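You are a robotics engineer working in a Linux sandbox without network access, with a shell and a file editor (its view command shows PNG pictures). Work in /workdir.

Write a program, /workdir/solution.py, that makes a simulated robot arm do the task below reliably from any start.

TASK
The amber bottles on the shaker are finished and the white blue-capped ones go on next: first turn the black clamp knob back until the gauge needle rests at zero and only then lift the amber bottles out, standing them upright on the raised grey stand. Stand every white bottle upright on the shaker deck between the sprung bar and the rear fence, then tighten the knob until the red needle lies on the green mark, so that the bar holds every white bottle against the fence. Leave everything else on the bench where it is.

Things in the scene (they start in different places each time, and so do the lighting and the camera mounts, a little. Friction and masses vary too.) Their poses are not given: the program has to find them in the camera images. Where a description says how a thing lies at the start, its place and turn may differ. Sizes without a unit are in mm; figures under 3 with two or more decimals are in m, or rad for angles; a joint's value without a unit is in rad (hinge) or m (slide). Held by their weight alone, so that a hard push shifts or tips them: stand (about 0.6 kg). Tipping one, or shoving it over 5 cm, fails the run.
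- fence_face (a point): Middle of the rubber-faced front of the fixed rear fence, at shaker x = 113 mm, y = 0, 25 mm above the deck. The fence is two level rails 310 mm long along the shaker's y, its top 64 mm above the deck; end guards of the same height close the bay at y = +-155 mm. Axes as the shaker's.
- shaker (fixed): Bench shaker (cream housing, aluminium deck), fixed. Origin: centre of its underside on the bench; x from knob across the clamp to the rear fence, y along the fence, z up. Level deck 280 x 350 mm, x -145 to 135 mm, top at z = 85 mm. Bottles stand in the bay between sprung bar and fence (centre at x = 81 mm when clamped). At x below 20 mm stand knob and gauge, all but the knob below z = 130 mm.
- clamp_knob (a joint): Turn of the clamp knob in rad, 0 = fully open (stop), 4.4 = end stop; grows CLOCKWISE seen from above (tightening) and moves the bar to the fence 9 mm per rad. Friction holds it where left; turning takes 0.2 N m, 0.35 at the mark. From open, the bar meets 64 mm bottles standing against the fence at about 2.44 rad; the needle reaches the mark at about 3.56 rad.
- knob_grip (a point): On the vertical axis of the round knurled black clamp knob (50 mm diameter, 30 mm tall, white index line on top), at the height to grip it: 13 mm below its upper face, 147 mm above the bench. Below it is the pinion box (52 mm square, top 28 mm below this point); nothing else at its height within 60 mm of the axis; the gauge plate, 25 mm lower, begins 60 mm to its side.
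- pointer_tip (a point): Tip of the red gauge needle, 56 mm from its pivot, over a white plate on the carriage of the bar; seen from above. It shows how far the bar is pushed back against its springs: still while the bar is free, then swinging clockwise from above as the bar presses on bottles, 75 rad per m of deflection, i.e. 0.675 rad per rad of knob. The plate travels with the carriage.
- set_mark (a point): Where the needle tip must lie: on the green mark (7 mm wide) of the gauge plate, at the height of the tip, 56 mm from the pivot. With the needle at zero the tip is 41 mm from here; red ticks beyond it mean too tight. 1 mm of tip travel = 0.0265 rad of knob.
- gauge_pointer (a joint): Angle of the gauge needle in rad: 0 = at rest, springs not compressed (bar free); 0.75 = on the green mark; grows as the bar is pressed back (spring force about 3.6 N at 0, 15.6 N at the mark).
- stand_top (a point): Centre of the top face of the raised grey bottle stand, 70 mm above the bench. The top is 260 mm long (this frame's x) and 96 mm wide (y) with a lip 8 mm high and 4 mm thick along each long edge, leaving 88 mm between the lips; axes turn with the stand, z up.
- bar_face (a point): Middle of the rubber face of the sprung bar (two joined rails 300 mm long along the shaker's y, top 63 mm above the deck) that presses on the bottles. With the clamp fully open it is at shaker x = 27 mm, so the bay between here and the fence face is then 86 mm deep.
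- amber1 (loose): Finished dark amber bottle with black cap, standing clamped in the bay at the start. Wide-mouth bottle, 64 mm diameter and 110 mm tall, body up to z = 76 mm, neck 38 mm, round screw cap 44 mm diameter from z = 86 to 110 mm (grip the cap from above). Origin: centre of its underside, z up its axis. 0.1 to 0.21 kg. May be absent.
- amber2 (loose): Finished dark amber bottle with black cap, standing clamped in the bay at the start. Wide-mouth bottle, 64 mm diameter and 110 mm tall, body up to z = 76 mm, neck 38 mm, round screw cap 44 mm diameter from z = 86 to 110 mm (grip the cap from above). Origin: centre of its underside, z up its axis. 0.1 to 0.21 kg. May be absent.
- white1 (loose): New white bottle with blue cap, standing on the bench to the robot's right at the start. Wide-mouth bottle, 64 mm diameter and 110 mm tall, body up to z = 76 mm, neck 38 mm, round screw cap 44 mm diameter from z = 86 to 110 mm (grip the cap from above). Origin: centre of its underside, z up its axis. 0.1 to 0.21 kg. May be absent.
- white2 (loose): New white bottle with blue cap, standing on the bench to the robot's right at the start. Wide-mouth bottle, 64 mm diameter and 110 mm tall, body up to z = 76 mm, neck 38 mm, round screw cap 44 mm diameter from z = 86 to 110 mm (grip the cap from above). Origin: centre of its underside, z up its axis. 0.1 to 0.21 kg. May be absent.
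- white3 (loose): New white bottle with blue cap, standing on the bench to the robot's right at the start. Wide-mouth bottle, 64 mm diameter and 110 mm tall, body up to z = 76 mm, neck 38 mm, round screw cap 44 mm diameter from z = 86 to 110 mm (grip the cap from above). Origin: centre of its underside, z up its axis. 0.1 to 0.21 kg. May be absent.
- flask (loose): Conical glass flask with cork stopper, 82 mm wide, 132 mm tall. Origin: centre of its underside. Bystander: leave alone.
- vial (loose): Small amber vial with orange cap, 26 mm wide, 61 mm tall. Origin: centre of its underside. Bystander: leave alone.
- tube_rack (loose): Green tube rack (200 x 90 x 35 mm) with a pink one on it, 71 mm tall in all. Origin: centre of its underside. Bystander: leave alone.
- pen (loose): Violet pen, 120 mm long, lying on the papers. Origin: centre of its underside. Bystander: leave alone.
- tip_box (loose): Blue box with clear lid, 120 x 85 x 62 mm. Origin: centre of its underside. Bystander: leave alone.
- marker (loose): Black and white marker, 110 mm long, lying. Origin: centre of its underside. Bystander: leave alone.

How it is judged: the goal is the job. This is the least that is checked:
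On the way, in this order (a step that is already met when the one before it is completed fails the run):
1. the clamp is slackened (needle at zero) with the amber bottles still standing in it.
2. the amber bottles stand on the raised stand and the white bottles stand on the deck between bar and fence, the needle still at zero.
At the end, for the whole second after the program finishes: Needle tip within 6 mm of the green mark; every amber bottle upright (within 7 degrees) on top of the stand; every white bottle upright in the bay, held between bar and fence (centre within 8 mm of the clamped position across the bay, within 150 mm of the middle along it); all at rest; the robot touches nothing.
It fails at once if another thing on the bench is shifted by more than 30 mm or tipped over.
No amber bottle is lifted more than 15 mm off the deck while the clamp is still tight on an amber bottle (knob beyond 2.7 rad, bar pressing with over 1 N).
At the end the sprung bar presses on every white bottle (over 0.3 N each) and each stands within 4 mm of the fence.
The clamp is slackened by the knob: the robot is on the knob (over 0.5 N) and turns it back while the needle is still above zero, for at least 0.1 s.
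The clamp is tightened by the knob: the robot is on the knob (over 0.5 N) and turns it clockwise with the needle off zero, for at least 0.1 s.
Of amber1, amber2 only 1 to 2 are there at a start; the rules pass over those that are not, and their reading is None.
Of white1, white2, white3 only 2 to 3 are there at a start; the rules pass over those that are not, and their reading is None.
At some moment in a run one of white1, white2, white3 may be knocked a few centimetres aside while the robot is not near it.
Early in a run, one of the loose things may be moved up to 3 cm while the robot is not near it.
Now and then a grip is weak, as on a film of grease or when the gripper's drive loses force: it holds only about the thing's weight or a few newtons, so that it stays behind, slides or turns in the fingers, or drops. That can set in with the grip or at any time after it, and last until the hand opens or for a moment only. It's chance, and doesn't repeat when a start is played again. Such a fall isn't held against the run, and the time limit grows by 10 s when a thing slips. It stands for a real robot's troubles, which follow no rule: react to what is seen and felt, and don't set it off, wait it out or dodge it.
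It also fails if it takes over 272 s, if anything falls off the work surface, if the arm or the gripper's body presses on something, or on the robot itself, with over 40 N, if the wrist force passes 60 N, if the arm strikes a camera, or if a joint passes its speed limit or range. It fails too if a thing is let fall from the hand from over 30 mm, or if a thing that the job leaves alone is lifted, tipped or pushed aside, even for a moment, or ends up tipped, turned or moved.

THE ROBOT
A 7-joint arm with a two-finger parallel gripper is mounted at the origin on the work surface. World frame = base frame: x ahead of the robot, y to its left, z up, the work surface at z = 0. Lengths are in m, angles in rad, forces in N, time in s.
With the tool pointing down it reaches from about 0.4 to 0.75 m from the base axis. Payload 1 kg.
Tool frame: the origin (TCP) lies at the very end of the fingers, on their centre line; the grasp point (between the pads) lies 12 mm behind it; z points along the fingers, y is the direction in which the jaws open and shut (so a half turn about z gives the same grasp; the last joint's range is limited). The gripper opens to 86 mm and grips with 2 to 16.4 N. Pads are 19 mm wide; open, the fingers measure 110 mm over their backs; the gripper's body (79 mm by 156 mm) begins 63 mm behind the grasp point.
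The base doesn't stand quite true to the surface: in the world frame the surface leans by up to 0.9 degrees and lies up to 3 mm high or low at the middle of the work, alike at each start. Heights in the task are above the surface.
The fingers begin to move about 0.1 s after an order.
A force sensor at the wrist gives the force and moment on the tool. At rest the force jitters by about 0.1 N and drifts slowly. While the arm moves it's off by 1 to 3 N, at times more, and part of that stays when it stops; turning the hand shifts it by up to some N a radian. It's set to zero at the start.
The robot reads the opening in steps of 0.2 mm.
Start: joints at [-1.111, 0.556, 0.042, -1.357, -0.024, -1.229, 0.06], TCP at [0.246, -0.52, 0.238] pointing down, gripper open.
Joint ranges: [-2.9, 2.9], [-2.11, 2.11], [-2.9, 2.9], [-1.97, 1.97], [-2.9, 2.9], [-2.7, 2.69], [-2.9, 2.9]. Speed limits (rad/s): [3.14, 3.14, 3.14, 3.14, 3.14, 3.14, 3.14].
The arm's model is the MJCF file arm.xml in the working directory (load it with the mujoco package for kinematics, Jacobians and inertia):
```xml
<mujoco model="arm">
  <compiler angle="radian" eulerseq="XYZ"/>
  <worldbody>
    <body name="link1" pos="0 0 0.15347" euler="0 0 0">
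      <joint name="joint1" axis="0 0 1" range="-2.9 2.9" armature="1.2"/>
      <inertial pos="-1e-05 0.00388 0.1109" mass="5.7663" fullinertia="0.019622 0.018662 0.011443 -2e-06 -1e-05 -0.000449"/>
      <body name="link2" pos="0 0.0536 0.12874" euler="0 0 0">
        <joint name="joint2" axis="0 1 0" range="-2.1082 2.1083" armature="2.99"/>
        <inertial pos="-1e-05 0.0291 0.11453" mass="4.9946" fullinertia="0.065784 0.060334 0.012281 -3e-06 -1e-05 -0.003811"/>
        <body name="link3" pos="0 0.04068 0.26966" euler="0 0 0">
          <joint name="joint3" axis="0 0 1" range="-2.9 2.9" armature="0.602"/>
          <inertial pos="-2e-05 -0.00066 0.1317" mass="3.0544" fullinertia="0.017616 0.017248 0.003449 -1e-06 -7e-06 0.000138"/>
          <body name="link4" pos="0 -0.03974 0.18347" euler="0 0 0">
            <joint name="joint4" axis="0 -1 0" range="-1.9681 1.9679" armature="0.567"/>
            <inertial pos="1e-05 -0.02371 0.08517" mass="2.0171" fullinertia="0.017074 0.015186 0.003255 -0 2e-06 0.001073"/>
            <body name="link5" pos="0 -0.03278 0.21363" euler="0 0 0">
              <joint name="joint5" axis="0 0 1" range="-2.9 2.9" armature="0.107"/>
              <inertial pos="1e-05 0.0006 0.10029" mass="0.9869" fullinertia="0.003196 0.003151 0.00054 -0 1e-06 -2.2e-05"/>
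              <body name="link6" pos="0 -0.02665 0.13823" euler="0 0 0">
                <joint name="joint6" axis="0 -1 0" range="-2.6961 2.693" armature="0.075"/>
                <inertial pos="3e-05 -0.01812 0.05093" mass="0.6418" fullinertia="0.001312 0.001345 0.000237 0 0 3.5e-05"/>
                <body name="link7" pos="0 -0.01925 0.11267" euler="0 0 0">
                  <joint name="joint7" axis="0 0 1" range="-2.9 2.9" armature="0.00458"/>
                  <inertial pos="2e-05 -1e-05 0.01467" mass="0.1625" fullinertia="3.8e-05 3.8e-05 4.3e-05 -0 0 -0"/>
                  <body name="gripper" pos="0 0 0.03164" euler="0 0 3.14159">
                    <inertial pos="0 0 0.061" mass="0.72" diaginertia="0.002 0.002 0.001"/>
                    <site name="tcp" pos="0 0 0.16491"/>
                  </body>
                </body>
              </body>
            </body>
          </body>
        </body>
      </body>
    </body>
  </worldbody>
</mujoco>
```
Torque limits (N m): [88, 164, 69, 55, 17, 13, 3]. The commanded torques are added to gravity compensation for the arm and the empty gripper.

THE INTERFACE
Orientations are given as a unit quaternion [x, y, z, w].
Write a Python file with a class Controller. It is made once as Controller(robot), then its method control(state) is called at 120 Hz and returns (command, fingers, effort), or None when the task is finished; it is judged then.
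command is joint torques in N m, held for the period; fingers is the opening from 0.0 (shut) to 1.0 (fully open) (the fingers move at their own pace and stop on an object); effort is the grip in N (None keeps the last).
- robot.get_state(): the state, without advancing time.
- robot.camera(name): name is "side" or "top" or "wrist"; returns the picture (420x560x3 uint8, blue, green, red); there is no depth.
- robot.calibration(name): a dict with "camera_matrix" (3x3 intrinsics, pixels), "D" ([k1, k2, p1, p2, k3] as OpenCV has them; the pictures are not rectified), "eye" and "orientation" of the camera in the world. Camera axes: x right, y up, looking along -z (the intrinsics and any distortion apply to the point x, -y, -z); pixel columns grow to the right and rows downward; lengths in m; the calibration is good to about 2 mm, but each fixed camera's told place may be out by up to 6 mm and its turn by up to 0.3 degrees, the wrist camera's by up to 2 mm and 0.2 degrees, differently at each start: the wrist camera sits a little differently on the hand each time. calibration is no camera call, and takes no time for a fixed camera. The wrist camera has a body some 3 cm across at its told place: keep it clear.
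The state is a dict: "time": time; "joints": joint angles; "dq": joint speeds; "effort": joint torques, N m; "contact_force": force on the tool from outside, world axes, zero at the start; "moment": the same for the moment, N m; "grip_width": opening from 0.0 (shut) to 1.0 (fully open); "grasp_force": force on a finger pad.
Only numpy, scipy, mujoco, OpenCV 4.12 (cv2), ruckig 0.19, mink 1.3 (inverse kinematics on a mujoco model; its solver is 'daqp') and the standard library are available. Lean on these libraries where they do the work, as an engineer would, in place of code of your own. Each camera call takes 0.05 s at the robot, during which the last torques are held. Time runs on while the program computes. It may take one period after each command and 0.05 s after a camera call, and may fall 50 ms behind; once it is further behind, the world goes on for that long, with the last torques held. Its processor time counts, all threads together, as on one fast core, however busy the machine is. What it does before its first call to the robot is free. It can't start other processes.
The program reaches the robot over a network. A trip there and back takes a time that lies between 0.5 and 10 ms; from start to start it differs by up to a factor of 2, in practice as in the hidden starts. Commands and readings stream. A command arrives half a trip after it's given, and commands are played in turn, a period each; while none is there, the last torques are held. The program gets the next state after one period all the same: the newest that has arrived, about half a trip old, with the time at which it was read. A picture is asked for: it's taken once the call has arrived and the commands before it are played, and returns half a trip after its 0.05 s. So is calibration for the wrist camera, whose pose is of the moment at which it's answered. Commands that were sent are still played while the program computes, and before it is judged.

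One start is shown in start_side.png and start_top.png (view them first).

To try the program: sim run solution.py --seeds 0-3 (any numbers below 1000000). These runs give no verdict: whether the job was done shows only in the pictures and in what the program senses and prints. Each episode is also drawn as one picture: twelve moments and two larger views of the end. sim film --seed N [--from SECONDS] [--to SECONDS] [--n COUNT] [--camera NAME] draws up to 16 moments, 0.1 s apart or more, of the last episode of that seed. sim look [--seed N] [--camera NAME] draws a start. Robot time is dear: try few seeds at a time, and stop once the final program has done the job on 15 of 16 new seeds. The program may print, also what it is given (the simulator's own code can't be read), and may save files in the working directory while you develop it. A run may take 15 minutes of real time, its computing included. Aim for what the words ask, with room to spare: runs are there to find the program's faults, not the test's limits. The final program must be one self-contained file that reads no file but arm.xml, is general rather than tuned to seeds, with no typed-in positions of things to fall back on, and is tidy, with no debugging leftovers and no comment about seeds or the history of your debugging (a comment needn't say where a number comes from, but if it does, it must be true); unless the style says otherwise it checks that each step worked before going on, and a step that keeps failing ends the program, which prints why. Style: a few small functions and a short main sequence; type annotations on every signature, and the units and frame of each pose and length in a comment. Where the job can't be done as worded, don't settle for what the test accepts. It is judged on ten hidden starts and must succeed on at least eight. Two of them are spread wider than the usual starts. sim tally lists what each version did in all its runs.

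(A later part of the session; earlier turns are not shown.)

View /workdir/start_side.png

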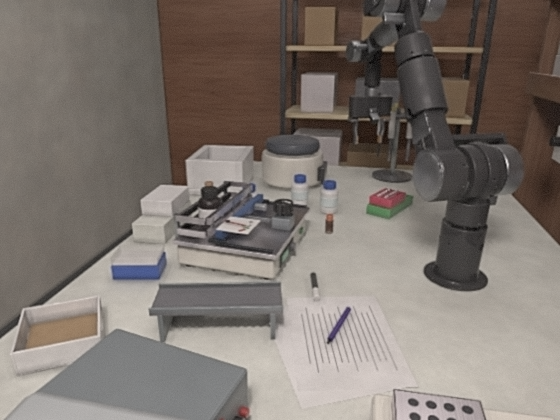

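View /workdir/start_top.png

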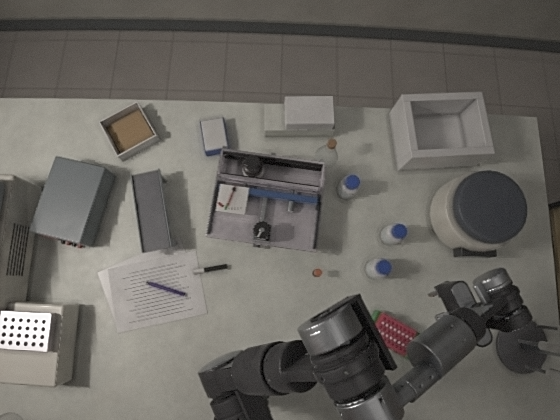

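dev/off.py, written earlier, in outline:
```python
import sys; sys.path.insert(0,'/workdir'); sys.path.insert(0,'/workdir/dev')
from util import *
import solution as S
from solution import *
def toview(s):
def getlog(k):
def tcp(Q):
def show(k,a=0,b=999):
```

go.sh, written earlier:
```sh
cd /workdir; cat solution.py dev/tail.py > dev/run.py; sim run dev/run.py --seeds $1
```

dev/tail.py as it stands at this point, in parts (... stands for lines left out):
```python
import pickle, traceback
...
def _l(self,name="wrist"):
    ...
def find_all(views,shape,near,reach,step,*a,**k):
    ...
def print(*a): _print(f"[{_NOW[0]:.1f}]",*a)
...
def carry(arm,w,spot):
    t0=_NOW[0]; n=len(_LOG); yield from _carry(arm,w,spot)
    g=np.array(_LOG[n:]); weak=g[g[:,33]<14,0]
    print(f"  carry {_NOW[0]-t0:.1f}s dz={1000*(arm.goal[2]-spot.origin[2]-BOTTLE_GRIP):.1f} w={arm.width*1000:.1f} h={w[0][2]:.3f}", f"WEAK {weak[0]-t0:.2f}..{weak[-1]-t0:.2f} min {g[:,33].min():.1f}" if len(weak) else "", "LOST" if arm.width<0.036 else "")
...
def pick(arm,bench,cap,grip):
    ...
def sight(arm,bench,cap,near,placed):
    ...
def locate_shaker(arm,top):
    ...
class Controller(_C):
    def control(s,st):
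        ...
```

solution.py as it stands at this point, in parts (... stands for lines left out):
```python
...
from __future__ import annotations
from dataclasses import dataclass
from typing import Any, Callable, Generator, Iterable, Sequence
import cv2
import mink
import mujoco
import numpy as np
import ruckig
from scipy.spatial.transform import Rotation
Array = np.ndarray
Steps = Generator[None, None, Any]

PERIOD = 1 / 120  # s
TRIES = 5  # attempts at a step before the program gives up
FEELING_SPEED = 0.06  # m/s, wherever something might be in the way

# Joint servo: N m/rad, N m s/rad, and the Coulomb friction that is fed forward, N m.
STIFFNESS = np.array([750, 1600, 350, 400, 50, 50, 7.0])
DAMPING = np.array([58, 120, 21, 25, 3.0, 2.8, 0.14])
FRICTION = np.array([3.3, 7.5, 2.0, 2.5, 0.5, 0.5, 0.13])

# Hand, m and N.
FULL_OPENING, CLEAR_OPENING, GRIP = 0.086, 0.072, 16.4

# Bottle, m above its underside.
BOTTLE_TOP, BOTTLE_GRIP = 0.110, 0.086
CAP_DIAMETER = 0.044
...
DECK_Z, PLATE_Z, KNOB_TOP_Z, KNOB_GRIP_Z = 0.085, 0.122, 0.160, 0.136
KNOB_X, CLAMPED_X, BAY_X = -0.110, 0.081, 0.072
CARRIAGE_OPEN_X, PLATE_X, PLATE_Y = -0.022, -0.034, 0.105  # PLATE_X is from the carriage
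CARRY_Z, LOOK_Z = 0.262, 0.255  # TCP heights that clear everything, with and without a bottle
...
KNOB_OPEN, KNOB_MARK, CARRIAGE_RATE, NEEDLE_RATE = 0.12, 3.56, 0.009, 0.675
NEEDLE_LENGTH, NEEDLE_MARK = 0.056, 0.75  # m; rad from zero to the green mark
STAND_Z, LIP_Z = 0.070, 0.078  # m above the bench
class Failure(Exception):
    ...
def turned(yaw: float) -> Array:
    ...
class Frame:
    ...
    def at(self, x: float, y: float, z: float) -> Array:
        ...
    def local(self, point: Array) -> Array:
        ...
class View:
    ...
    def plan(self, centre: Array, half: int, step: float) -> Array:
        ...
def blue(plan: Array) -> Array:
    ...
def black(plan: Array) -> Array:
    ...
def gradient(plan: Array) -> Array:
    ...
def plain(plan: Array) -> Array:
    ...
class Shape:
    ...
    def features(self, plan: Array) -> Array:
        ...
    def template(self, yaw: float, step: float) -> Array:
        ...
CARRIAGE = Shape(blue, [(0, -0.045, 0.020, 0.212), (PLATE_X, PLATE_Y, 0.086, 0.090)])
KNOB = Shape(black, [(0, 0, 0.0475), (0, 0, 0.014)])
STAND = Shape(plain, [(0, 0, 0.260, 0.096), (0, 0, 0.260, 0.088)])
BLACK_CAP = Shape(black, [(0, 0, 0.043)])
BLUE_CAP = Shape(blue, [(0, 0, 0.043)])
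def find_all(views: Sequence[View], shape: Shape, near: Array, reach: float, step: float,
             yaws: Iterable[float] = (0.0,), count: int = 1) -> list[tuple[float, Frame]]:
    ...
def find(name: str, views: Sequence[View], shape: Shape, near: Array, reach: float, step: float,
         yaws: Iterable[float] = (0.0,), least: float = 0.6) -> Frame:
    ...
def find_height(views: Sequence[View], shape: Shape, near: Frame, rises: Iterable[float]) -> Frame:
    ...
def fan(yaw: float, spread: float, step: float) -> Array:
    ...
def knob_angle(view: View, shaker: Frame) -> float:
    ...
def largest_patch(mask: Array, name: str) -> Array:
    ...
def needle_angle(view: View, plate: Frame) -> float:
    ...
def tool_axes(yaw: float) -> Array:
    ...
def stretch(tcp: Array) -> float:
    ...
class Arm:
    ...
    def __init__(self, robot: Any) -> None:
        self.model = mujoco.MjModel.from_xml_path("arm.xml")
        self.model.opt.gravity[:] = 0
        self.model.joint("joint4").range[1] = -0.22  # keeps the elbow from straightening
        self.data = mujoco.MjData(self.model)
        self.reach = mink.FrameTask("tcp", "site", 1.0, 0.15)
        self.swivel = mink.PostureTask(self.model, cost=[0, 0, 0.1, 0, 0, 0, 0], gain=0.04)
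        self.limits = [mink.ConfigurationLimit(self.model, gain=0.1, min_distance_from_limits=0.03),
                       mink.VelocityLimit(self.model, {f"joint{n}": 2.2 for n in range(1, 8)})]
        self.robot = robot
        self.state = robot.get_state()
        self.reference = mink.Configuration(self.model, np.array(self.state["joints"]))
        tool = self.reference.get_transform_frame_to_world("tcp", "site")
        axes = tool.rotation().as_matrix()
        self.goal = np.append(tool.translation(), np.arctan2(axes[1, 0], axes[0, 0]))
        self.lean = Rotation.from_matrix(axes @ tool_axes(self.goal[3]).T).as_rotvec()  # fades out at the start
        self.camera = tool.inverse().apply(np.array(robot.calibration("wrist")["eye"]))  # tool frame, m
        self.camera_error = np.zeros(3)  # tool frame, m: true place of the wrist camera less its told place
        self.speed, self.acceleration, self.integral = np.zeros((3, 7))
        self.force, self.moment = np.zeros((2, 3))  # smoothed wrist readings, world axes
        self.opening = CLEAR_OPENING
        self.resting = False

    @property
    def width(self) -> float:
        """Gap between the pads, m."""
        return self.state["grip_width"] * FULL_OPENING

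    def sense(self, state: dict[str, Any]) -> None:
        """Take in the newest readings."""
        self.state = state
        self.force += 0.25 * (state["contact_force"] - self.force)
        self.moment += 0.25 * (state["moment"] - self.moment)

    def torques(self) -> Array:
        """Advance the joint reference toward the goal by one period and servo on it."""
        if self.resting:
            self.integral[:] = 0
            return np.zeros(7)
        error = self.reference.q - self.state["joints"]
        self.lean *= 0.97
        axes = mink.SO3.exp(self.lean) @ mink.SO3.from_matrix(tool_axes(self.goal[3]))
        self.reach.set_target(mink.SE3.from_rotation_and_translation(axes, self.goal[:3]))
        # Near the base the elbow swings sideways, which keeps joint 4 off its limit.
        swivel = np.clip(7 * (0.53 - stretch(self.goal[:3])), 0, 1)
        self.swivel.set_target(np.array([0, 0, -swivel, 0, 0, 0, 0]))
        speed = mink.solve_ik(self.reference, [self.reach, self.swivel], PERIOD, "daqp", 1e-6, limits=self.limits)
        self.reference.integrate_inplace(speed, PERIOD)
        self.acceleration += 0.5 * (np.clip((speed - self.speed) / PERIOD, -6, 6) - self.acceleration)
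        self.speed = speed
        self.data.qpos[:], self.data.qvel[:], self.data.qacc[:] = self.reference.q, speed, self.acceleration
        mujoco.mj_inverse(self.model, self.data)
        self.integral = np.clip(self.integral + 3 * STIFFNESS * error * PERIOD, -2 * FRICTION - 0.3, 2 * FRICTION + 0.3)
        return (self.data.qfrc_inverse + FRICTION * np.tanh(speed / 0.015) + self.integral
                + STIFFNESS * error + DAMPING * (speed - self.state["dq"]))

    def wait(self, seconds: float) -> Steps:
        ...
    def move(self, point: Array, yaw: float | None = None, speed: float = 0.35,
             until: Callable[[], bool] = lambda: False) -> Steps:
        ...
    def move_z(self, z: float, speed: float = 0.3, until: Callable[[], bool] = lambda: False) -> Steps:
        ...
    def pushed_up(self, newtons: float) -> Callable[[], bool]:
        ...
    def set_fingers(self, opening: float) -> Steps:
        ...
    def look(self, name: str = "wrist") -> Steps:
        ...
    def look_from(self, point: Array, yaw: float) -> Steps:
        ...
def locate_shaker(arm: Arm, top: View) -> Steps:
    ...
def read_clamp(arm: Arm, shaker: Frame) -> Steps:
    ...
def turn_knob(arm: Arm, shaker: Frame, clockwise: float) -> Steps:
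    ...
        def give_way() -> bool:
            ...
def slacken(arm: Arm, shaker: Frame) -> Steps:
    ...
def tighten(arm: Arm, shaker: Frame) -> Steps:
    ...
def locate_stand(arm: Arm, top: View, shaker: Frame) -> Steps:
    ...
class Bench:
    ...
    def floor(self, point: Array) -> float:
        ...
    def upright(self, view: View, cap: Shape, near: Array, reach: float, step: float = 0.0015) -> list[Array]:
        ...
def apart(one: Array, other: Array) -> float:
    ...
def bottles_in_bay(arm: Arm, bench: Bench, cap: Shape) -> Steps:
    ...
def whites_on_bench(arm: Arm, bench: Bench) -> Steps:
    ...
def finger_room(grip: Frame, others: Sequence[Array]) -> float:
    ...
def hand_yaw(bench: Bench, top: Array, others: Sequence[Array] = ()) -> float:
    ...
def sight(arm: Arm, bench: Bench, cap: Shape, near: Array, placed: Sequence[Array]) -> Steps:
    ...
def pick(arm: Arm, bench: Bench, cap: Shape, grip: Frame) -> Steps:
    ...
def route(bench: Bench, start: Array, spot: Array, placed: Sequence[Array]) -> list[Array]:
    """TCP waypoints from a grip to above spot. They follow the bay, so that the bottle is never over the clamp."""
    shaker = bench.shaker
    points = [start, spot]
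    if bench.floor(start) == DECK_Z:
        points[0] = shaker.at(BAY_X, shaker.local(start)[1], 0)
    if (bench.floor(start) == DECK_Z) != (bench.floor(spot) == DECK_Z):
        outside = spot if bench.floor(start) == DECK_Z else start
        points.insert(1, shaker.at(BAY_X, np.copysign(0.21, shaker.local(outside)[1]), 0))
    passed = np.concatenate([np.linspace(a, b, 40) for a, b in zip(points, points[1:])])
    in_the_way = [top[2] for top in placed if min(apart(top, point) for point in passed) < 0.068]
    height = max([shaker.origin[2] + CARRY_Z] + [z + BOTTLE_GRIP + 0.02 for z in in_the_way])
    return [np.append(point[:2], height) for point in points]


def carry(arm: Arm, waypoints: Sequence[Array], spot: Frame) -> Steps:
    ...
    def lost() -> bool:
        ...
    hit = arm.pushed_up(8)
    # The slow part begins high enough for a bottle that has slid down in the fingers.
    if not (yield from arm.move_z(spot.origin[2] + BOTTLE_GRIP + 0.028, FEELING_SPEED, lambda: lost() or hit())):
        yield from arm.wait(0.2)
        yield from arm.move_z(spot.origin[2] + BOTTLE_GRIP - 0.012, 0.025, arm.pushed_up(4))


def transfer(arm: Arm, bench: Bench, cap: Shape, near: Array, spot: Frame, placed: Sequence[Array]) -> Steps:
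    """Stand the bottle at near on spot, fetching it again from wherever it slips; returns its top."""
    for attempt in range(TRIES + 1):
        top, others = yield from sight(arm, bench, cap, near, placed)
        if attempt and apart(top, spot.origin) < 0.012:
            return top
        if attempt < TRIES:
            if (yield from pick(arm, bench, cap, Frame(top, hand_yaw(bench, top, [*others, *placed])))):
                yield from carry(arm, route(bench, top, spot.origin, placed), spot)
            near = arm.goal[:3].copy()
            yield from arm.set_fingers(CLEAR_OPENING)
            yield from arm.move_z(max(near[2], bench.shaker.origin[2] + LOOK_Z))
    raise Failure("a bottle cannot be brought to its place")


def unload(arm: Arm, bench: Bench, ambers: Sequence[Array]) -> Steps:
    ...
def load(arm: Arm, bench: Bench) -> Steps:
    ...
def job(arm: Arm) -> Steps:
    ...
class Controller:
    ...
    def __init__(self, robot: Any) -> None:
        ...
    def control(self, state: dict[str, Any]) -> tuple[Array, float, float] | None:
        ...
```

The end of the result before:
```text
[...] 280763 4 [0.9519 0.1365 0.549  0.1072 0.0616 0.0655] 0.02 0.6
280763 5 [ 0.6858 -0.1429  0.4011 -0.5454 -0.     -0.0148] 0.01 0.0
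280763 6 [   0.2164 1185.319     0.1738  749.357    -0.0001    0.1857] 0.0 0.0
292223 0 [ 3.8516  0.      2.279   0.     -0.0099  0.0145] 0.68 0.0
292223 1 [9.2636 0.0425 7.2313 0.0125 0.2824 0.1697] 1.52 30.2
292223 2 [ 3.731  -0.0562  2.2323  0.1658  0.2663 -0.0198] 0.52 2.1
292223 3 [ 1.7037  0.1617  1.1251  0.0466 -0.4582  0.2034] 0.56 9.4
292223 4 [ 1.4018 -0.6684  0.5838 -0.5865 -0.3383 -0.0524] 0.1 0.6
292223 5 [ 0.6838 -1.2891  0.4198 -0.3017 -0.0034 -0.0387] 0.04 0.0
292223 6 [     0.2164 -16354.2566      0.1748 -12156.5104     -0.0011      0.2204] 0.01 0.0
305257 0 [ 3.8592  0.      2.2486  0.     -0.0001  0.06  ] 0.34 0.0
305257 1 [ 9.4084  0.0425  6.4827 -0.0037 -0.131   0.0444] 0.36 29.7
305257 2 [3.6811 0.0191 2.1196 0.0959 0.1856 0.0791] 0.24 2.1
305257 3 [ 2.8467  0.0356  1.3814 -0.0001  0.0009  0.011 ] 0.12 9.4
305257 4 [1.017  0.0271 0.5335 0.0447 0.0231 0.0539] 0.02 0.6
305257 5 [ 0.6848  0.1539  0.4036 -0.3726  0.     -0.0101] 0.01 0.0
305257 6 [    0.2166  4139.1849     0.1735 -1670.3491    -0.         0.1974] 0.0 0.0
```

```bash
cd /workdir; python - <<'E'
s=open('solution.py').read()
def rep(a,b):
    global s
    assert s.count(a)==1,a
    s=s.replace(a,b)
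rep("# Joint servo: N m/rad, N m s/rad, and the Coulomb friction that is fed forward, N m.","# Joint servo gains, N m/rad and N m s/rad; the joints' dry and viscous friction, N m and N m s/rad.")
rep("FRICTION = np.array([3.3, 7.5, 2.0, 2.5, 0.5, 0.5, 0.13])","FRICTION = np.array([3.6, 10.0, 3.5, 3.0, 0.9, 0.64, 0.2])\nVISCOSITY = np.array([2.2, 6.5, 2.0, 1.4, 0.5, 0.4, 0.17])")
rep("        self.model.opt.gravity[:] = 0\n","        self.model.opt.gravity[:], self.model.dof_damping[:] = 0, VISCOSITY\n")
rep('{f"joint{n}": 2.2 for','{f"joint{n}": 1.8 for')
rep("-2 * FRICTION - 0.3, 2 * FRICTION + 0.3)","-FRICTION - 0.5, FRICTION + 0.5)")
rep("""        points.insert(1, shaker.at(BAY_X, np.copysign(0.21, shaker.local(outside)[1]), 0))
""","""        gate = shaker.at(BAY_X, np.copysign(0.21, shaker.local(outside)[1]), 0)
        points.insert(1, gate * min(1, 0.73 / np.linalg.norm(gate)))
""")
a=s.index("def carry"); b=s.index("def transfer")
s=s[:a]+'''def set_down(arm: Arm, floor: float) -> Steps:
    """Lower the held bottle until it is felt to stand on a floor at about that height, or is lost."""
    yield from arm.wait(0.1)
    blocked = arm.pushed_up(7)
    # The slow part begins high enough for a bottle that has slid down in the fingers.
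    slow = min(floor + BOTTLE_GRIP + 0.025, arm.goal[2])
    if not (yield from arm.move_z(slow, FEELING_SPEED, lambda: arm.empty() or blocked())):
        yield from arm.wait(0.2)
        landed = arm.pushed_up(4)
        yield from arm.move_z(floor + BOTTLE_GRIP - 0.01, 0.025, lambda: arm.empty() or landed())


def carry(arm: Arm, waypoints: Sequence[Array], spot: Frame) -> Steps:
    """Take the gripped bottle along the waypoints and stand it on spot; put it back if the lift feels weak."""
    floor = arm.goal[2] - BOTTLE_GRIP
    if not (yield from arm.move(waypoints[0], None, 0.3, arm.weak)):
        floor = spot.origin[2]
        for point in waypoints[1:]:
            if (yield from arm.move(point, spot.yaw, 0.3, arm.empty)):
                break
    if not arm.empty():
        yield from set_down(arm, floor)


'''+s[b:]
rep('''    def sense(self''','''    def weak(self) -> bool:
        """Whether the pads press less hard than they were told to."""
        return self.state["grasp_force"] < 0.9 * GRIP

    def empty(self) -> bool:
        """Whether the fingers have shut further than a cap would let them."""
        return self.width < CAP_DIAMETER - 0.008

    def sense(self''')
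open('solution.py','w').write(s)
t=open('dev/tail.py').read()
t=t.replace("g=np.array(_LOG[n:]); weak=g[g[:,33]<14,0]","g=np.array(_LOG[n-1:]); weak=g[g[:,33]<16,0]")
open('dev/tail.py','w').write(t)
E
(bash dev/go.sh 0; bash dev/go.sh 4-10) | grep -v 'bottle . stands'
```

```text
seed 0: ran (107.72 s, 2.81 s of it while the program computed)
  peaks (forces smoothed over 0.04 s; joint_speed as a share of its limit): {'wrist_N': 5.54, 'joint_speed': 0.57}
  printed:
    [10.4] [ 0.5699 -0.0174  0.003 ] -0.112 [0.0007 0.0012 0.    ]
    [19.4] knob at 3.47 rad, needle at 0.68 rad
    [30.4] knob at 0.17 rad, needle at 0.00 rad
    [32.5]   sight [0.  1.5] shaker [  79.8 -109.3  195. ] n 0
    [42.7]   carry 6.4s dz=1.2 w=44.0 h=0.265  
    [45.2]   sight [-1.  0.] shaker [-120.7  338.7  180. ] n 0
    [48.3]   sight [-19.5   0. ] shaker [-186.4 -218.2  110. ] n 1
    [59.6]   carry 6.8s dz=-2.9 w=44.0 h=0.265  
    [62.0]   sight [ 0.  -1.5] shaker [ 72.2  83.5 195. ] n 0
    [64.3]   sight [-3.  -1.5] shaker [-109.1 -221.1  110. ] n 0
    [74.7]   carry 6.2s dz=-2.1 w=44.0 h=0.265  
    [77.1]   sight [1.5 0. ] shaker [ 73.5   0.2 195. ] n 0
    [79.3]   sight [ 0. -3.] shaker [  61.1 -275.9  110. ] n 0
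    [89.3]   carry 5.6s dz=-1.1 w=44.0 h=0.265  
    [91.7]   sight [ 0.  -1.5] shaker [ 72.2 -86.5 195. ] n 0
    [93.9] knob at 0.17 rad, needle at -0.00 rad
    [105.0] knob at 3.55 rad, needle at 0.74 rad
    [106.3] 3 [array([0.0825, 0.0812, 0.195 ]), array([0.0809, 0.001 , 0.195 ]), array([ 0.0814, -0.0835,  0.195 ])]
    [106.3] done
    log 298146
seed 0 drawn, picture: /workdir/pics/film_20_0.png
1 run
seed 4: ran (64.42 s, 3.79 s of it while the program computed)
  peaks (forces smoothed over 0.04 s; joint_speed as a share of its limit): {'wrist_N': 5.41, 'joint_speed': 0.89}
  printed:
    [10.6] [0.5998 0.0383 0.    ] -0.1 [-0.0006  0.0018  0.    ]
    [20.6] knob at 3.58 rad, needle at 0.79 rad
    [31.9] knob at 0.14 rad, needle at 0.01 rad
    [33.8]   sight [-3. -1.] shaker [ 80.3  67.7 195. ] n 0
    [35.6]   PICK REFUSED [0.6864 0.0976 0.235  1.4708] 0.07202525134440028
    [37.6]   sight [-0.5  0. ] shaker [ 79.8  67.6 195. ] n 0
    [48.3]   carry 6.9s dz=-10.0 w=44.0 h=0.262  
    [50.8]   sight [17.5 -0.5] shaker [-145.8  516.6  180. ] n 0
    [52.7]   PICK REFUSED [0.5063 0.5668 0.22   1.4708] 0.07202525134440028
    [54.8]   sight [4.  0.5] shaker [-141.8  517.5  180. ] n 0
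    [56.7]   PICK REFUSED [0.5103 0.5673 0.22   1.4708] 0.07202525134440028
    [58.8]   sight [ 1.  -0.5] shaker [-140.8  517.1  180. ] n 0
    [60.7]   PICK REFUSED [0.5113 0.5668 0.22   1.4708] 0.07202525134440028
    [62.9]   sight [0.5 0.5] shaker [-140.3  517.7  180. ] n 0
    [62.9] stopped: a bottle cannot be brought to its place
    log 281838
seed 5: ran (109.76 s, 4.83 s of it while the program computed)
  peaks (forces smoothed over 0.04 s; joint_speed as a share of its limit): {'wrist_N': 5.61, 'joint_speed': 0.58}
  printed:
    [10.6] [ 0.5841 -0.0081  0.    ] 0.072 [-0.002   0.0006  0.    ]
    [20.4] knob at 3.65 rad, needle at 0.78 rad
    [31.7] knob at 0.12 rad, needle at -0.00 rad
    [33.4]   sight [ 1.5 -2. ] shaker [  81.3 -100.4  195. ] n 0
    [43.8]   carry 6.4s dz=1.9 w=44.0 h=0.262  
    [46.3]   sight [-0.5  2.5] shaker [-86.4 352.5 180. ] n 0
    [49.5]   sight [ 6. -3.] shaker [  18.  -243.5  110. ] n 0
    [59.9]   carry 6.0s dz=-0.4 w=44.0 h=0.262  
    [62.4]   sight [0.  1.5] shaker [ 72.1  86.5 195. ] n 0
    [65.1]   sight [ 1.5 -1.5] shaker [-264.3 -285.8  110. ] n 0
    [75.9]   carry 6.6s dz=1.0 w=44.0 h=0.262 WEAK 3.98..4.03 min 8.8 
    [78.3]   sight [1. 0.] shaker [ 73.   -0.1 195. ] n 0
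    [81.0]   sight [ 3. -4.] shaker [-119.6 -413.1  110. ] n 0
    [91.2]   carry 6.1s dz=-1.5 w=44.0 h=0.262  
    [93.7]   sight [ 0. -1.] shaker [ 71.9 -86.  195. ] n 0
    [95.6] knob at 0.09 rad, needle at -0.00 rad
    [106.9] knob at 3.56 rad, needle at 0.75 rad
    [108.2] 3 [array([0.0811, 0.0851, 0.195 ]), array([ 0.081 , -0.0006,  0.195 ]), array([ 0.081 , -0.0834,  0.195 ])]
    [108.2] done
    log 290664
seed 6: ran (115.57 s, 4.08 s of it while the program computed)
  peaks (forces smoothed over 0.04 s; joint_speed as a share of its limit): {'wrist_N': 4.93, 'joint_speed': 0.53}
  printed:
    [10.6] [0.5464 0.0615 0.0045] -0.059 [-0.0004  0.001   0.    ]
    [20.4] knob at 3.55 rad, needle at 0.77 rad
    [31.6] knob at 0.19 rad, needle at 0.01 rad
    [33.6]   sight [-1.5  0. ] shaker [ 80.5  84.6 195. ] n 1
    [43.2]   carry 5.9s dz=0.8 w=44.0 h=0.266  
    [45.7]   sight [-2.5  1.5] shaker [-119.   313.6  180. ] n 0
    [47.8]   sight [0. 0.] shaker [ 80.7 -46.1 195. ] n 0
    [57.7]   carry 6.1s dz=0.4 w=44.0 h=0.266  
    [60.2]   sight [-1.5  3. ] shaker [-19.7 332.9 180. ] n 0
    [63.5]   sight [1. 2.] shaker [ -93.  -280.4  110. ] n 0
    [74.2]   carry 6.5s dz=-1.7 w=44.0 h=0.266  
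    [76.6]   sight [ 1.5 -1.5] shaker [ 73.6  83.6 195. ] n 0
    [79.8]   sight [ 3. -3.] shaker [   8.3 -467.7  110. ] n 0
    [90.5]   carry 6.4s dz=-0.0 w=43.8 h=0.266  
    [93.0]   sight [0. 0.] shaker [ 72.  -0. 195.] n 0
    [95.6] knob at 0.19 rad, needle at 0.01 rad
    [106.7] knob at 3.47 rad, needle at 0.71 rad
    [112.8] knob at 3.50 rad, needle at 0.73 rad
    [114.1] 2 [array([0.0822, 0.0817, 0.195 ]), array([0.0825, 0.0006, 0.195 ])]
    [114.1] done
    log 317844
seed 7: ran (48.55 s, 3.72 s of it while the program computed)
  peaks (forces smoothed over 0.04 s; joint_speed as a share of its limit): {'wrist_N': 8.86, 'joint_speed': 0.6}
  printed:
    [10.7] [0.5396 0.0051 0.0015] -0.058 [-0.0003  0.0018  0.    ]
    [20.4] knob at 3.54 rad, needle at 0.75 rad
    [31.6] knob at 0.20 rad, needle at -0.00 rad
    [34.2]   sight [1.5 1.5] shaker [ -41.1 -265.8  110. ] n 0
    [42.3]   carry 4.0s dz=77.4 w=44.0 h=0.263  
    [47.1] stopped: a bottle is no longer to be seen standing upright
    log 277466
seed 8: ran (132.22 s, 4.4 s of it while the program computed)
  peaks (forces smoothed over 0.04 s; joint_speed as a share of its limit): {'wrist_N': 6.84, 'joint_speed': 0.57}
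  printed:
    [10.7] [0.5416 0.0606 0.003 ] 0.069 [-0.0001  0.0017  0.    ]
    [20.3] knob at 3.40 rad, needle at 0.61 rad
    [31.3] knob at 0.09 rad, needle at 0.00 rad
    [33.4]   sight [ 0.  -2.5] shaker [ 80.5 -94.8 195. ] n 0
    [43.4]   carry 6.2s dz=1.0 w=44.0 h=0.265  
    [45.9]   sight [0.  4.5] shaker [-42.3 319.9 180. ] n 0
    [49.3]   sight [-0.5 -1.5] shaker [-161.1 -355.8  110. ] n 1
    [54.0]   carry 0.5s dz=-87.7 w=43.8 h=0.265 WEAK -0.01..0.48 min 10.8 
    [56.7]   sight [0. 1.] shaker [-161.  -354.8  110. ] n 1
    [67.5]   carry 6.6s dz=-1.5 w=44.0 h=0.265  
    [70.0]   sight [ 1.5 -1.5] shaker [ 73.4  83.4 195. ] n 0
    [72.8]   sight [ 3.  -1.5] shaker [  46.9 -414.3  110. ] n 1
    [83.8]   carry 6.2s dz=0.2 w=44.0 h=0.265  
    [86.2]   sight [0. 0.] shaker [ 72.  -0. 195.] n 0
    [89.2]   sight [ 1.  -1.5] shaker [ -99.6 -502.4  110. ] n 0
    [94.2]   carry 0.9s dz=-95.0 w=44.0 h=0.265 WEAK 0.01..0.86 min 4.9 
    [97.0]   sight [ 0. -1.] shaker [ -99.6 -503.4  110. ] n 0
    [107.5]   carry 6.3s dz=-0.8 w=44.0 h=0.265  
    [109.9]   sight [ 0.  -1.5] shaker [ 71.9 -86.5 195. ] n 0
    [112.0] knob at 0.05 rad, needle at 0.00 rad
    [123.3] knob at 3.61 rad, needle at 0.80 rad
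    [129.5] knob at 3.54 rad, needle at 0.73 rad
    [130.8] 3 [array([0.0822, 0.082 , 0.195 ]), array([0.0811, 0.0009, 0.195 ]), array([ 0.0812, -0.0848,  0.195 ])]
    [130.8] done
    log 312691
seed 9: ran (77.73 s, 4.0 s of it while the program computed)
  peaks (forces smoothed over 0.04 s; joint_speed as a share of its limit): {'wrist_N': 12.59, 'joint_speed': 0.55}
  printed:
    [10.6] [ 0.5418 -0.0249  0.003 ] 0.069 [-0.0005  0.0005  0.    ]
    [20.3] knob at 3.37 rad, needle at 0.62 rad
    [31.2] knob at 0.14 rad, needle at 0.01 rad
    [33.3]   sight [-0.5 -3. ] shaker [  80.6 -107.3  195. ] n 0
    [44.0]   carry 6.9s dz=-10.0 w=43.8 h=0.265  
    [48.7]   sight [  49.5 -110.5] shaker [-34.1 237.4 110. ] n 0
    [57.9]   carry 5.0s dz=-0.6 w=44.0 h=0.265  
    [60.4]   sight [ 0. -1.] shaker [-76.  350.1 180. ] n 0
    [63.6]   sight [-3. -4.] shaker [  64.5 -245.6  110. ] n 1
    [71.6]   carry 3.7s dz=74.4 w=44.0 h=0.265  
    [76.3] stopped: a bottle is no longer to be seen standing upright
    log 291156
seed 10: ran (114.06 s, 3.39 s of it while the program computed)
  peaks (forces smoothed over 0.04 s; joint_speed as a share of its limit): {'wrist_N': 5.21, 'joint_speed': 0.57}
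  printed:
    [10.6] [0.5483 0.0465 0.0015] -0.034 [0.0009 0.0027 0.    ]
    [19.7] knob at 3.51 rad, needle at 0.69 rad
    [30.9] knob at 0.18 rad, needle at 0.00 rad
    [32.9]   sight [0. 1.] shaker [ 80.8  49.3 195. ] n 0
    [42.7]   carry 6.0s dz=0.8 w=44.0 h=0.263  
    [45.2]   sight [-0.5 -1.5] shaker [-123.6  319.   180. ] n 0
    [48.2]   sight [0. 0.] shaker [-156.8 -239.6  110. ] n 0
    [59.0]   carry 6.7s dz=-2.3 w=44.0 h=0.263  
    [61.5]   sight [1. 0.] shaker [ 73.  85. 195.] n 0
    [64.1]   sight [ 1. -1.] shaker [  57.2 -267.3  110. ] n 0
    [74.0]   carry 5.7s dz=2.1 w=43.8 h=0.263  
    [76.4]   sight [1.  1.5] shaker [ 72.9   1.5 195. ] n 0
    [79.2]   sight [ 1.5 -3. ] shaker [-122.7 -435.5  110. ] n 0
    [89.4]   carry 6.1s dz=-1.9 w=44.0 h=0.263  
    [91.9]   sight [1. 0.] shaker [ 73. -85. 195.] n 0
    [94.0] knob at 0.16 rad, needle at 0.00 rad
    [105.1] knob at 3.53 rad, needle at 0.71 rad
    [111.3] knob at 3.54 rad, needle at 0.73 rad
    [112.6] 3 [array([0.0826, 0.0844, 0.195 ]), array([0.0824, 0.0019, 0.195 ]), array([ 0.0808, -0.0822,  0.195 ])]
    [112.6] done
    log 317628
seed 4 drawn, picture: /workdir/pics/film_27_4.png
seed 5 drawn, picture: /workdir/pics/film_27_5.png
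seed 6 drawn, picture: /workdir/pics/film_27_6.png
seed 7 drawn, picture: /workdir/pics/film_27_7.png
seed 8 drawn, picture: /workdir/pics/film_27_8.png
seed 9 drawn, picture: /workdir/pics/film_27_9.png
seed 10 drawn, picture: /workdir/pics/film_27_10.png
7 run
```

```bash
cd /workdir/dev; python -c "
from off import *
import shutil
for k,idx in ((281838,[0,1,3,4,5,6,7,10,11,13,14,15]),(277466,range(0,12)),(291156,[0,1,2,3,4,5,6,7,10,11,12,13,14,15,16,17,18,19])):
    sheet(k,idx,cols=6,sc=0.55);shutil.copy('../m2.png',f'../s{k}.png')
    for f in getlog(k)[2]:
        if f['shape'] in('CARRIAGE','STAND','KNOB') and f['reach']!=0.012: print(k,round(f['t'],1),f['shape'],f['views'],[(round(s,2),o,round(float(y),3)) for s,o,y in f['r']])
cv2.imwrite('../m.png',np.vstack([cv2.imread(f'../s{k}.png') for k in (281838,277466,291156)]))
"; rm ../s2*.png
```

View /workdir/m.png

```text
281838 0.3 CARRIAGE [0] [(1.16, array([0.608, 0.036, 0.122]), -0.1)]
281838 10.6 CARRIAGE [3, 4] [(1.23, array([0.6125, 0.039 , 0.122 ]), -0.1)]
281838 10.6 KNOB [1] [(0.93, array([0.4921, 0.0485, 0.16  ]), 0.0)]
281838 10.6 KNOB [2] [(0.92, array([0.4886, 0.05  , 0.16  ]), 0.0)]
281838 10.6 CARRIAGE [3, 4] [(1.24, array([0.6125, 0.038 , 0.122 ]), -0.1)]
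281838 14.8 STAND [0, 5] [(1.01, array([0.5368, 0.5604, 0.078 ]), -0.2)]
281838 16.4 STAND [6] [(0.97, array([0.5378, 0.5574, 0.078 ]), -0.2)]
281838 20.6 KNOB [8] [(0.84, array([0.4898, 0.0487, 0.16  ]), 0.0)]
281838 31.9 KNOB [9] [(0.8, array([0.4893, 0.0487, 0.16  ]), 0.0)]
277466 0.3 CARRIAGE [0] [(1.13, array([0.548, 0.   , 0.122]), -0.1)]
277466 10.7 CARRIAGE [3, 4] [(1.22, array([0.5525, 0.006 , 0.122 ]), -0.052)]
277466 10.7 KNOB [1] [(0.92, array([0.4316, 0.011 , 0.1615]), 0.0)]
277466 10.7 KNOB [2] [(0.92, array([0.4281, 0.012 , 0.1615]), 0.0)]
277466 10.7 CARRIAGE [3, 4] [(1.26, array([0.5525, 0.005 , 0.1235]), -0.058)]
277466 14.9 STAND [0, 5] [(1.24, array([0.4771, 0.3396, 0.0795]), 0.3)]
277466 16.5 STAND [6] [(1.32, array([0.4761, 0.3386, 0.0795]), 0.28)]
277466 20.4 KNOB [8] [(0.85, array([0.4293, 0.0115, 0.1615]), 0.0)]
277466 31.6 KNOB [9] [(0.82, array([0.4293, 0.0115, 0.1615]), 0.0)]
291156 0.3 CARRIAGE [0] [(1.14, array([ 0.56 , -0.02 ,  0.122]), 0.05)]
291156 10.6 CARRIAGE [3, 4] [(1.19, array([ 0.5525, -0.023 ,  0.122 ]), 0.066)]
291156 10.6 KNOB [1] [(0.86, array([ 0.4326, -0.033 ,  0.163 ]), 0.0)]
291156 10.6 KNOB [2] [(0.81, array([ 0.4316, -0.032 ,  0.163 ]), 0.0)]
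291156 10.6 CARRIAGE [3, 4] [(1.2, array([ 0.5535, -0.024 ,  0.125 ]), 0.069)]
291156 14.6 STAND [0, 5] [(1.26, array([0.4964, 0.3388, 0.081 ]), 0.3)]
291156 16.1 STAND [6] [(1.35, array([0.4894, 0.3358, 0.081 ]), 0.32)]
291156 20.3 KNOB [8] [(0.83, array([ 0.4326, -0.032 ,  0.163 ]), 0.0)]
291156 31.2 KNOB [9] [(0.76, array([ 0.4326, -0.032 ,  0.163 ]), 0.0)]
```

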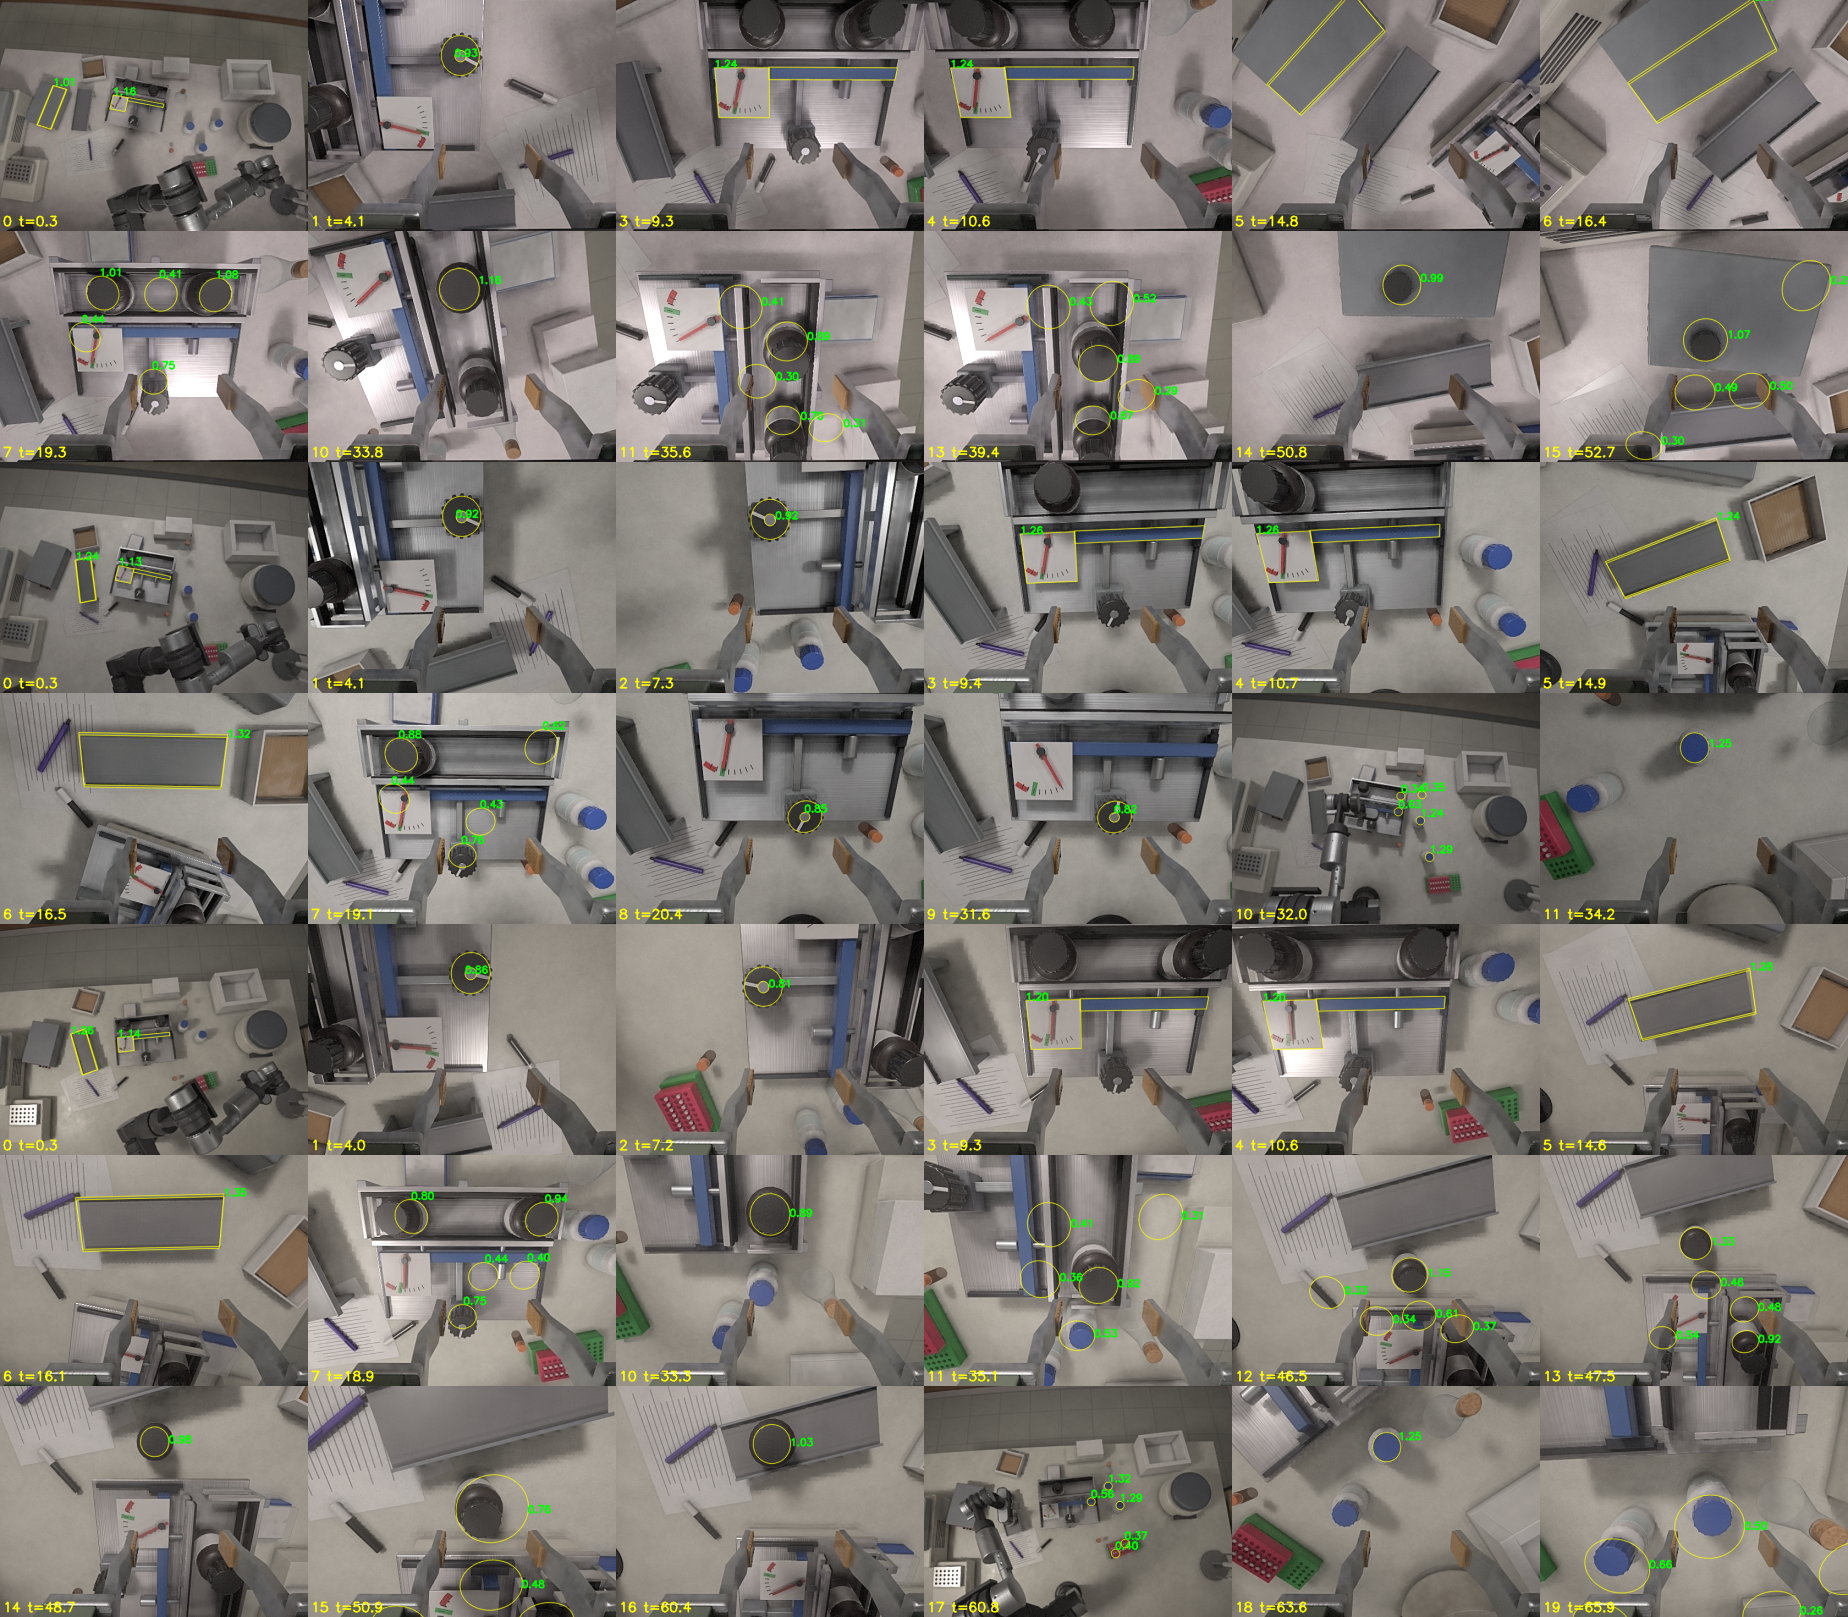

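```bash
cd /workdir/dev; cat > ev.py <<'E'
from off import *
T={280763:([0.5351,0.0814,0],0.113,[73.3]),292223:([0.566,-0.1087,0.0015],-0.1,[87.9,-100.5]),305257:([0.5554,0.0487,0.003],0.025,[107.8,-76.8]),298146:([0.5699,-0.0174,0.003],-0.112,[-109.3]),
281838:([0.5998,0.0383,0],-0.1,[67.7,-89]),290664:([0.5841,-0.0081,0],0.072,[-100.4]),317844:([0.5464,0.0615,0.0045],-0.059,[84.6,-46.1]),277466:([0.5396,0.0051,0.0015],-0.058,[79]),312691:([0.5416,0.0606,0.003],0.069,[-94.8]),291156:([0.5418,-0.0249,0.003],0.069,[98,-107.3]),317628:([0.5483,0.0465,0.0015],-0.034,[49.3])}
D=[]
for k,(o,yaw,ys) in T.items():
    vs,V,F,L=getlog(k); sh=Frame(np.array(o,float),yaw)
    idx=[7,10]+([11] if k not in (280763,292223,305257) else [])
    if k==277466: idx=[7]
    for i in idx: D.append((k,i,vs[i],sh,[sh.at(0.081,y/1000,0.195) for y in ys]))
def evaluate(shape,step=0.0015,verbose=False):
    tr=[];fa=[]
    for k,i,v,sh,caps in D:
        near=sh.at(0.081,0,0.195) if i==7 else min(caps,key=lambda c:apart(c,v.eye))
        fits=find_all([v],shape,near,0.14 if i<11 else 0.06,step,count=6)
        need=caps if i==7 else [near]
        t=[max([s for s,p in fits if apart(p.origin,c)<0.006]+[0]) for c in need]
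        f=max([s for s,p in fits if min(apart(p.origin,c) for c in caps)>0.008]+[0])
        tr+=t;fa.append(f)
        if verbose: print(k,i,np.round(t,2),round(f,2))
    return np.sort(tr)[:5].round(2),np.median(tr).round(2),np.sort(fa)[-4:].round(2)
if __name__=='__main__':
    ims=[]
    for k,i,v,sh,caps in D:
        for c in (caps if i==7 else [min(caps,key=lambda c:apart(c,v.eye))]): ims.append(v.plan(c,70,0.0007)); print(k,i,ims[-1][60:80,60:80].mean((0,1)).round(),np.median(v.image),end=' | ')
    ims+=[ims[0]*0]*(-len(ims)%10)
    cv2.imwrite('../m.png',np.clip(np.vstack([np.hstack(ims[i:i+10]) for i in range(0,len(ims),10)])*1.6,0,255).astype(np.uint8))
    print(evaluate(BLACK_CAP))
    for lim in (105,130):
     for e in (0.01,0.02,0.03):
      for d in (0.042,):
       for step in (0.001,0.0015):
        def paint(p): return np.clip((lim-p.max(2))/25,0,1)*(1-blue(p))*1.5/(1+(abs(gradient(p))**2).mean(2)/e**2)
        print(lim,e,d,step,evaluate(Shape(paint,[(0,0,d)]),step))
E
python ev.py
```

View /workdir/m.png

```text
280763 7 [76. 77. 80.] 134.0 | 280763 10 [78. 80. 83.] 152.0 | 292223 7 [83. 84. 87.] 158.0 | 292223 7 [66. 67. 70.] 158.0 | 292223 10 [67. 68. 71.] 153.0 | 305257 7 [76. 78. 81.] 152.0 | 305257 7 [63. 64. 67.] 152.0 | 305257 10 [67. 68. 71.] 132.0 | 298146 7 [69. 70. 73.] 128.0 | 298146 10 [56. 57. 60.] 135.0 | 298146 11 [69. 71. 74.] 138.0 | 281838 7 [61. 62. 65.] 131.0 | 281838 7 [72. 73. 76.] 131.0 | 281838 10 [63. 64. 67.] 138.0 | 281838 11 [79. 80. 84.] 140.0 | 290664 7 [47. 49. 51.] 135.0 | 290664 10 [54. 56. 59.] 139.0 | 290664 11 [54. 56. 59.] 141.0 | 317844 7 [54. 55. 58.] 137.0 | 317844 7 [75. 77. 81.] 137.0 | 317844 10 [61. 63. 66.] 152.0 | 317844 11 [76. 78. 82.] 158.0 | 277466 7 [70. 71. 73.] 148.0 | 312691 7 [59. 60. 62.] 120.0 | 312691 10 [44. 45. 47.] 120.0 | 312691 11 [50. 51. 53.] 118.0 | 291156 7 [ 96.  99. 104.] 138.0 | 291156 7 [64. 66. 69.] 138.0 | 291156 10 [57. 58. 61.] 135.0 | 291156 11 [67. 69. 72.] 137.0 |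 317628 7 [70. 73. 77.] 132.0 | 317628 10 [68. 71. 74.] 141.0 | 317628 11 [74. 77. 80.] 148.0 | (array([0.  , 0.  , 0.  , 0.  , 0.87]), np.float64(1.02), array([0.86, 0.86, 0.91, 1.07]))
105 0.01 0.042 0.001 (array([0.  , 0.69, 0.75, 0.79, 0.81]), np.float64(0.96), array([0.59, 0.67, 0.67, 1.14]))
105 0.01 0.042 0.0015 (array([0.  , 0.7 , 0.72, 0.73, 0.79]), np.float64(0.94), array([0.61, 0.62, 0.68, 1.19]))
105 0.02 0.042 0.001 (array([0.  , 0.73, 0.95, 0.97, 0.97]), np.float64(1.13), array([0.73, 0.76, 0.8 , 1.27]))
105 0.02 0.042 0.0015 (array([0.  , 0.78, 0.89, 0.9 , 0.91]), np.float64(1.11), array([0.76, 0.77, 0.81, 1.31]))
105 0.03 0.042 0.001 (array([0.  , 0.74, 1.03, 1.04, 1.05]), np.float64(1.2), array([0.81, 0.85, 0.85, 1.31]))
105 0.03 0.042 0.0015 (array([0.  , 0.8 , 0.98, 0.98, 0.99]), np.float64(1.19), array([0.82, 0.86, 0.86, 1.34]))
130 0.01 0.042 0.001 (array([0.  , 0.75, 0.79, 0.82, 0.86]), np.float64(0.96), array([0.67, 0.67, 0.7 , 1.14]))
130 0.01 0.042 0.0015 (array([0.  , 0.7 , 0.78, 0.83, 0.83]), np.float64(0.95), array([0.68, 0.69, 0.69, 1.19]))
130 0.02 0.042 0.001 (array([0.  , 0.95, 0.98, 0.99, 1.01]), np.float64(1.14), array([0.82, 0.84, 0.84, 1.27]))
130 0.02 0.042 0.0015 (array([0.  , 0.9 , 0.96, 1.  , 1.01]), np.float64(1.14), array([0.85, 0.85, 0.87, 1.31]))
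130 0.03 0.042 0.001 (array([0.  , 1.05, 1.05, 1.06, 1.07]), np.float64(1.22), array([0.88, 0.9 , 0.91, 1.31]))
130 0.03 0.042 0.0015 (array([0.  , 0.99, 1.06, 1.08, 1.08]), np.float64(1.23), array([0.9 , 0.92, 0.94, 1.34]))
```

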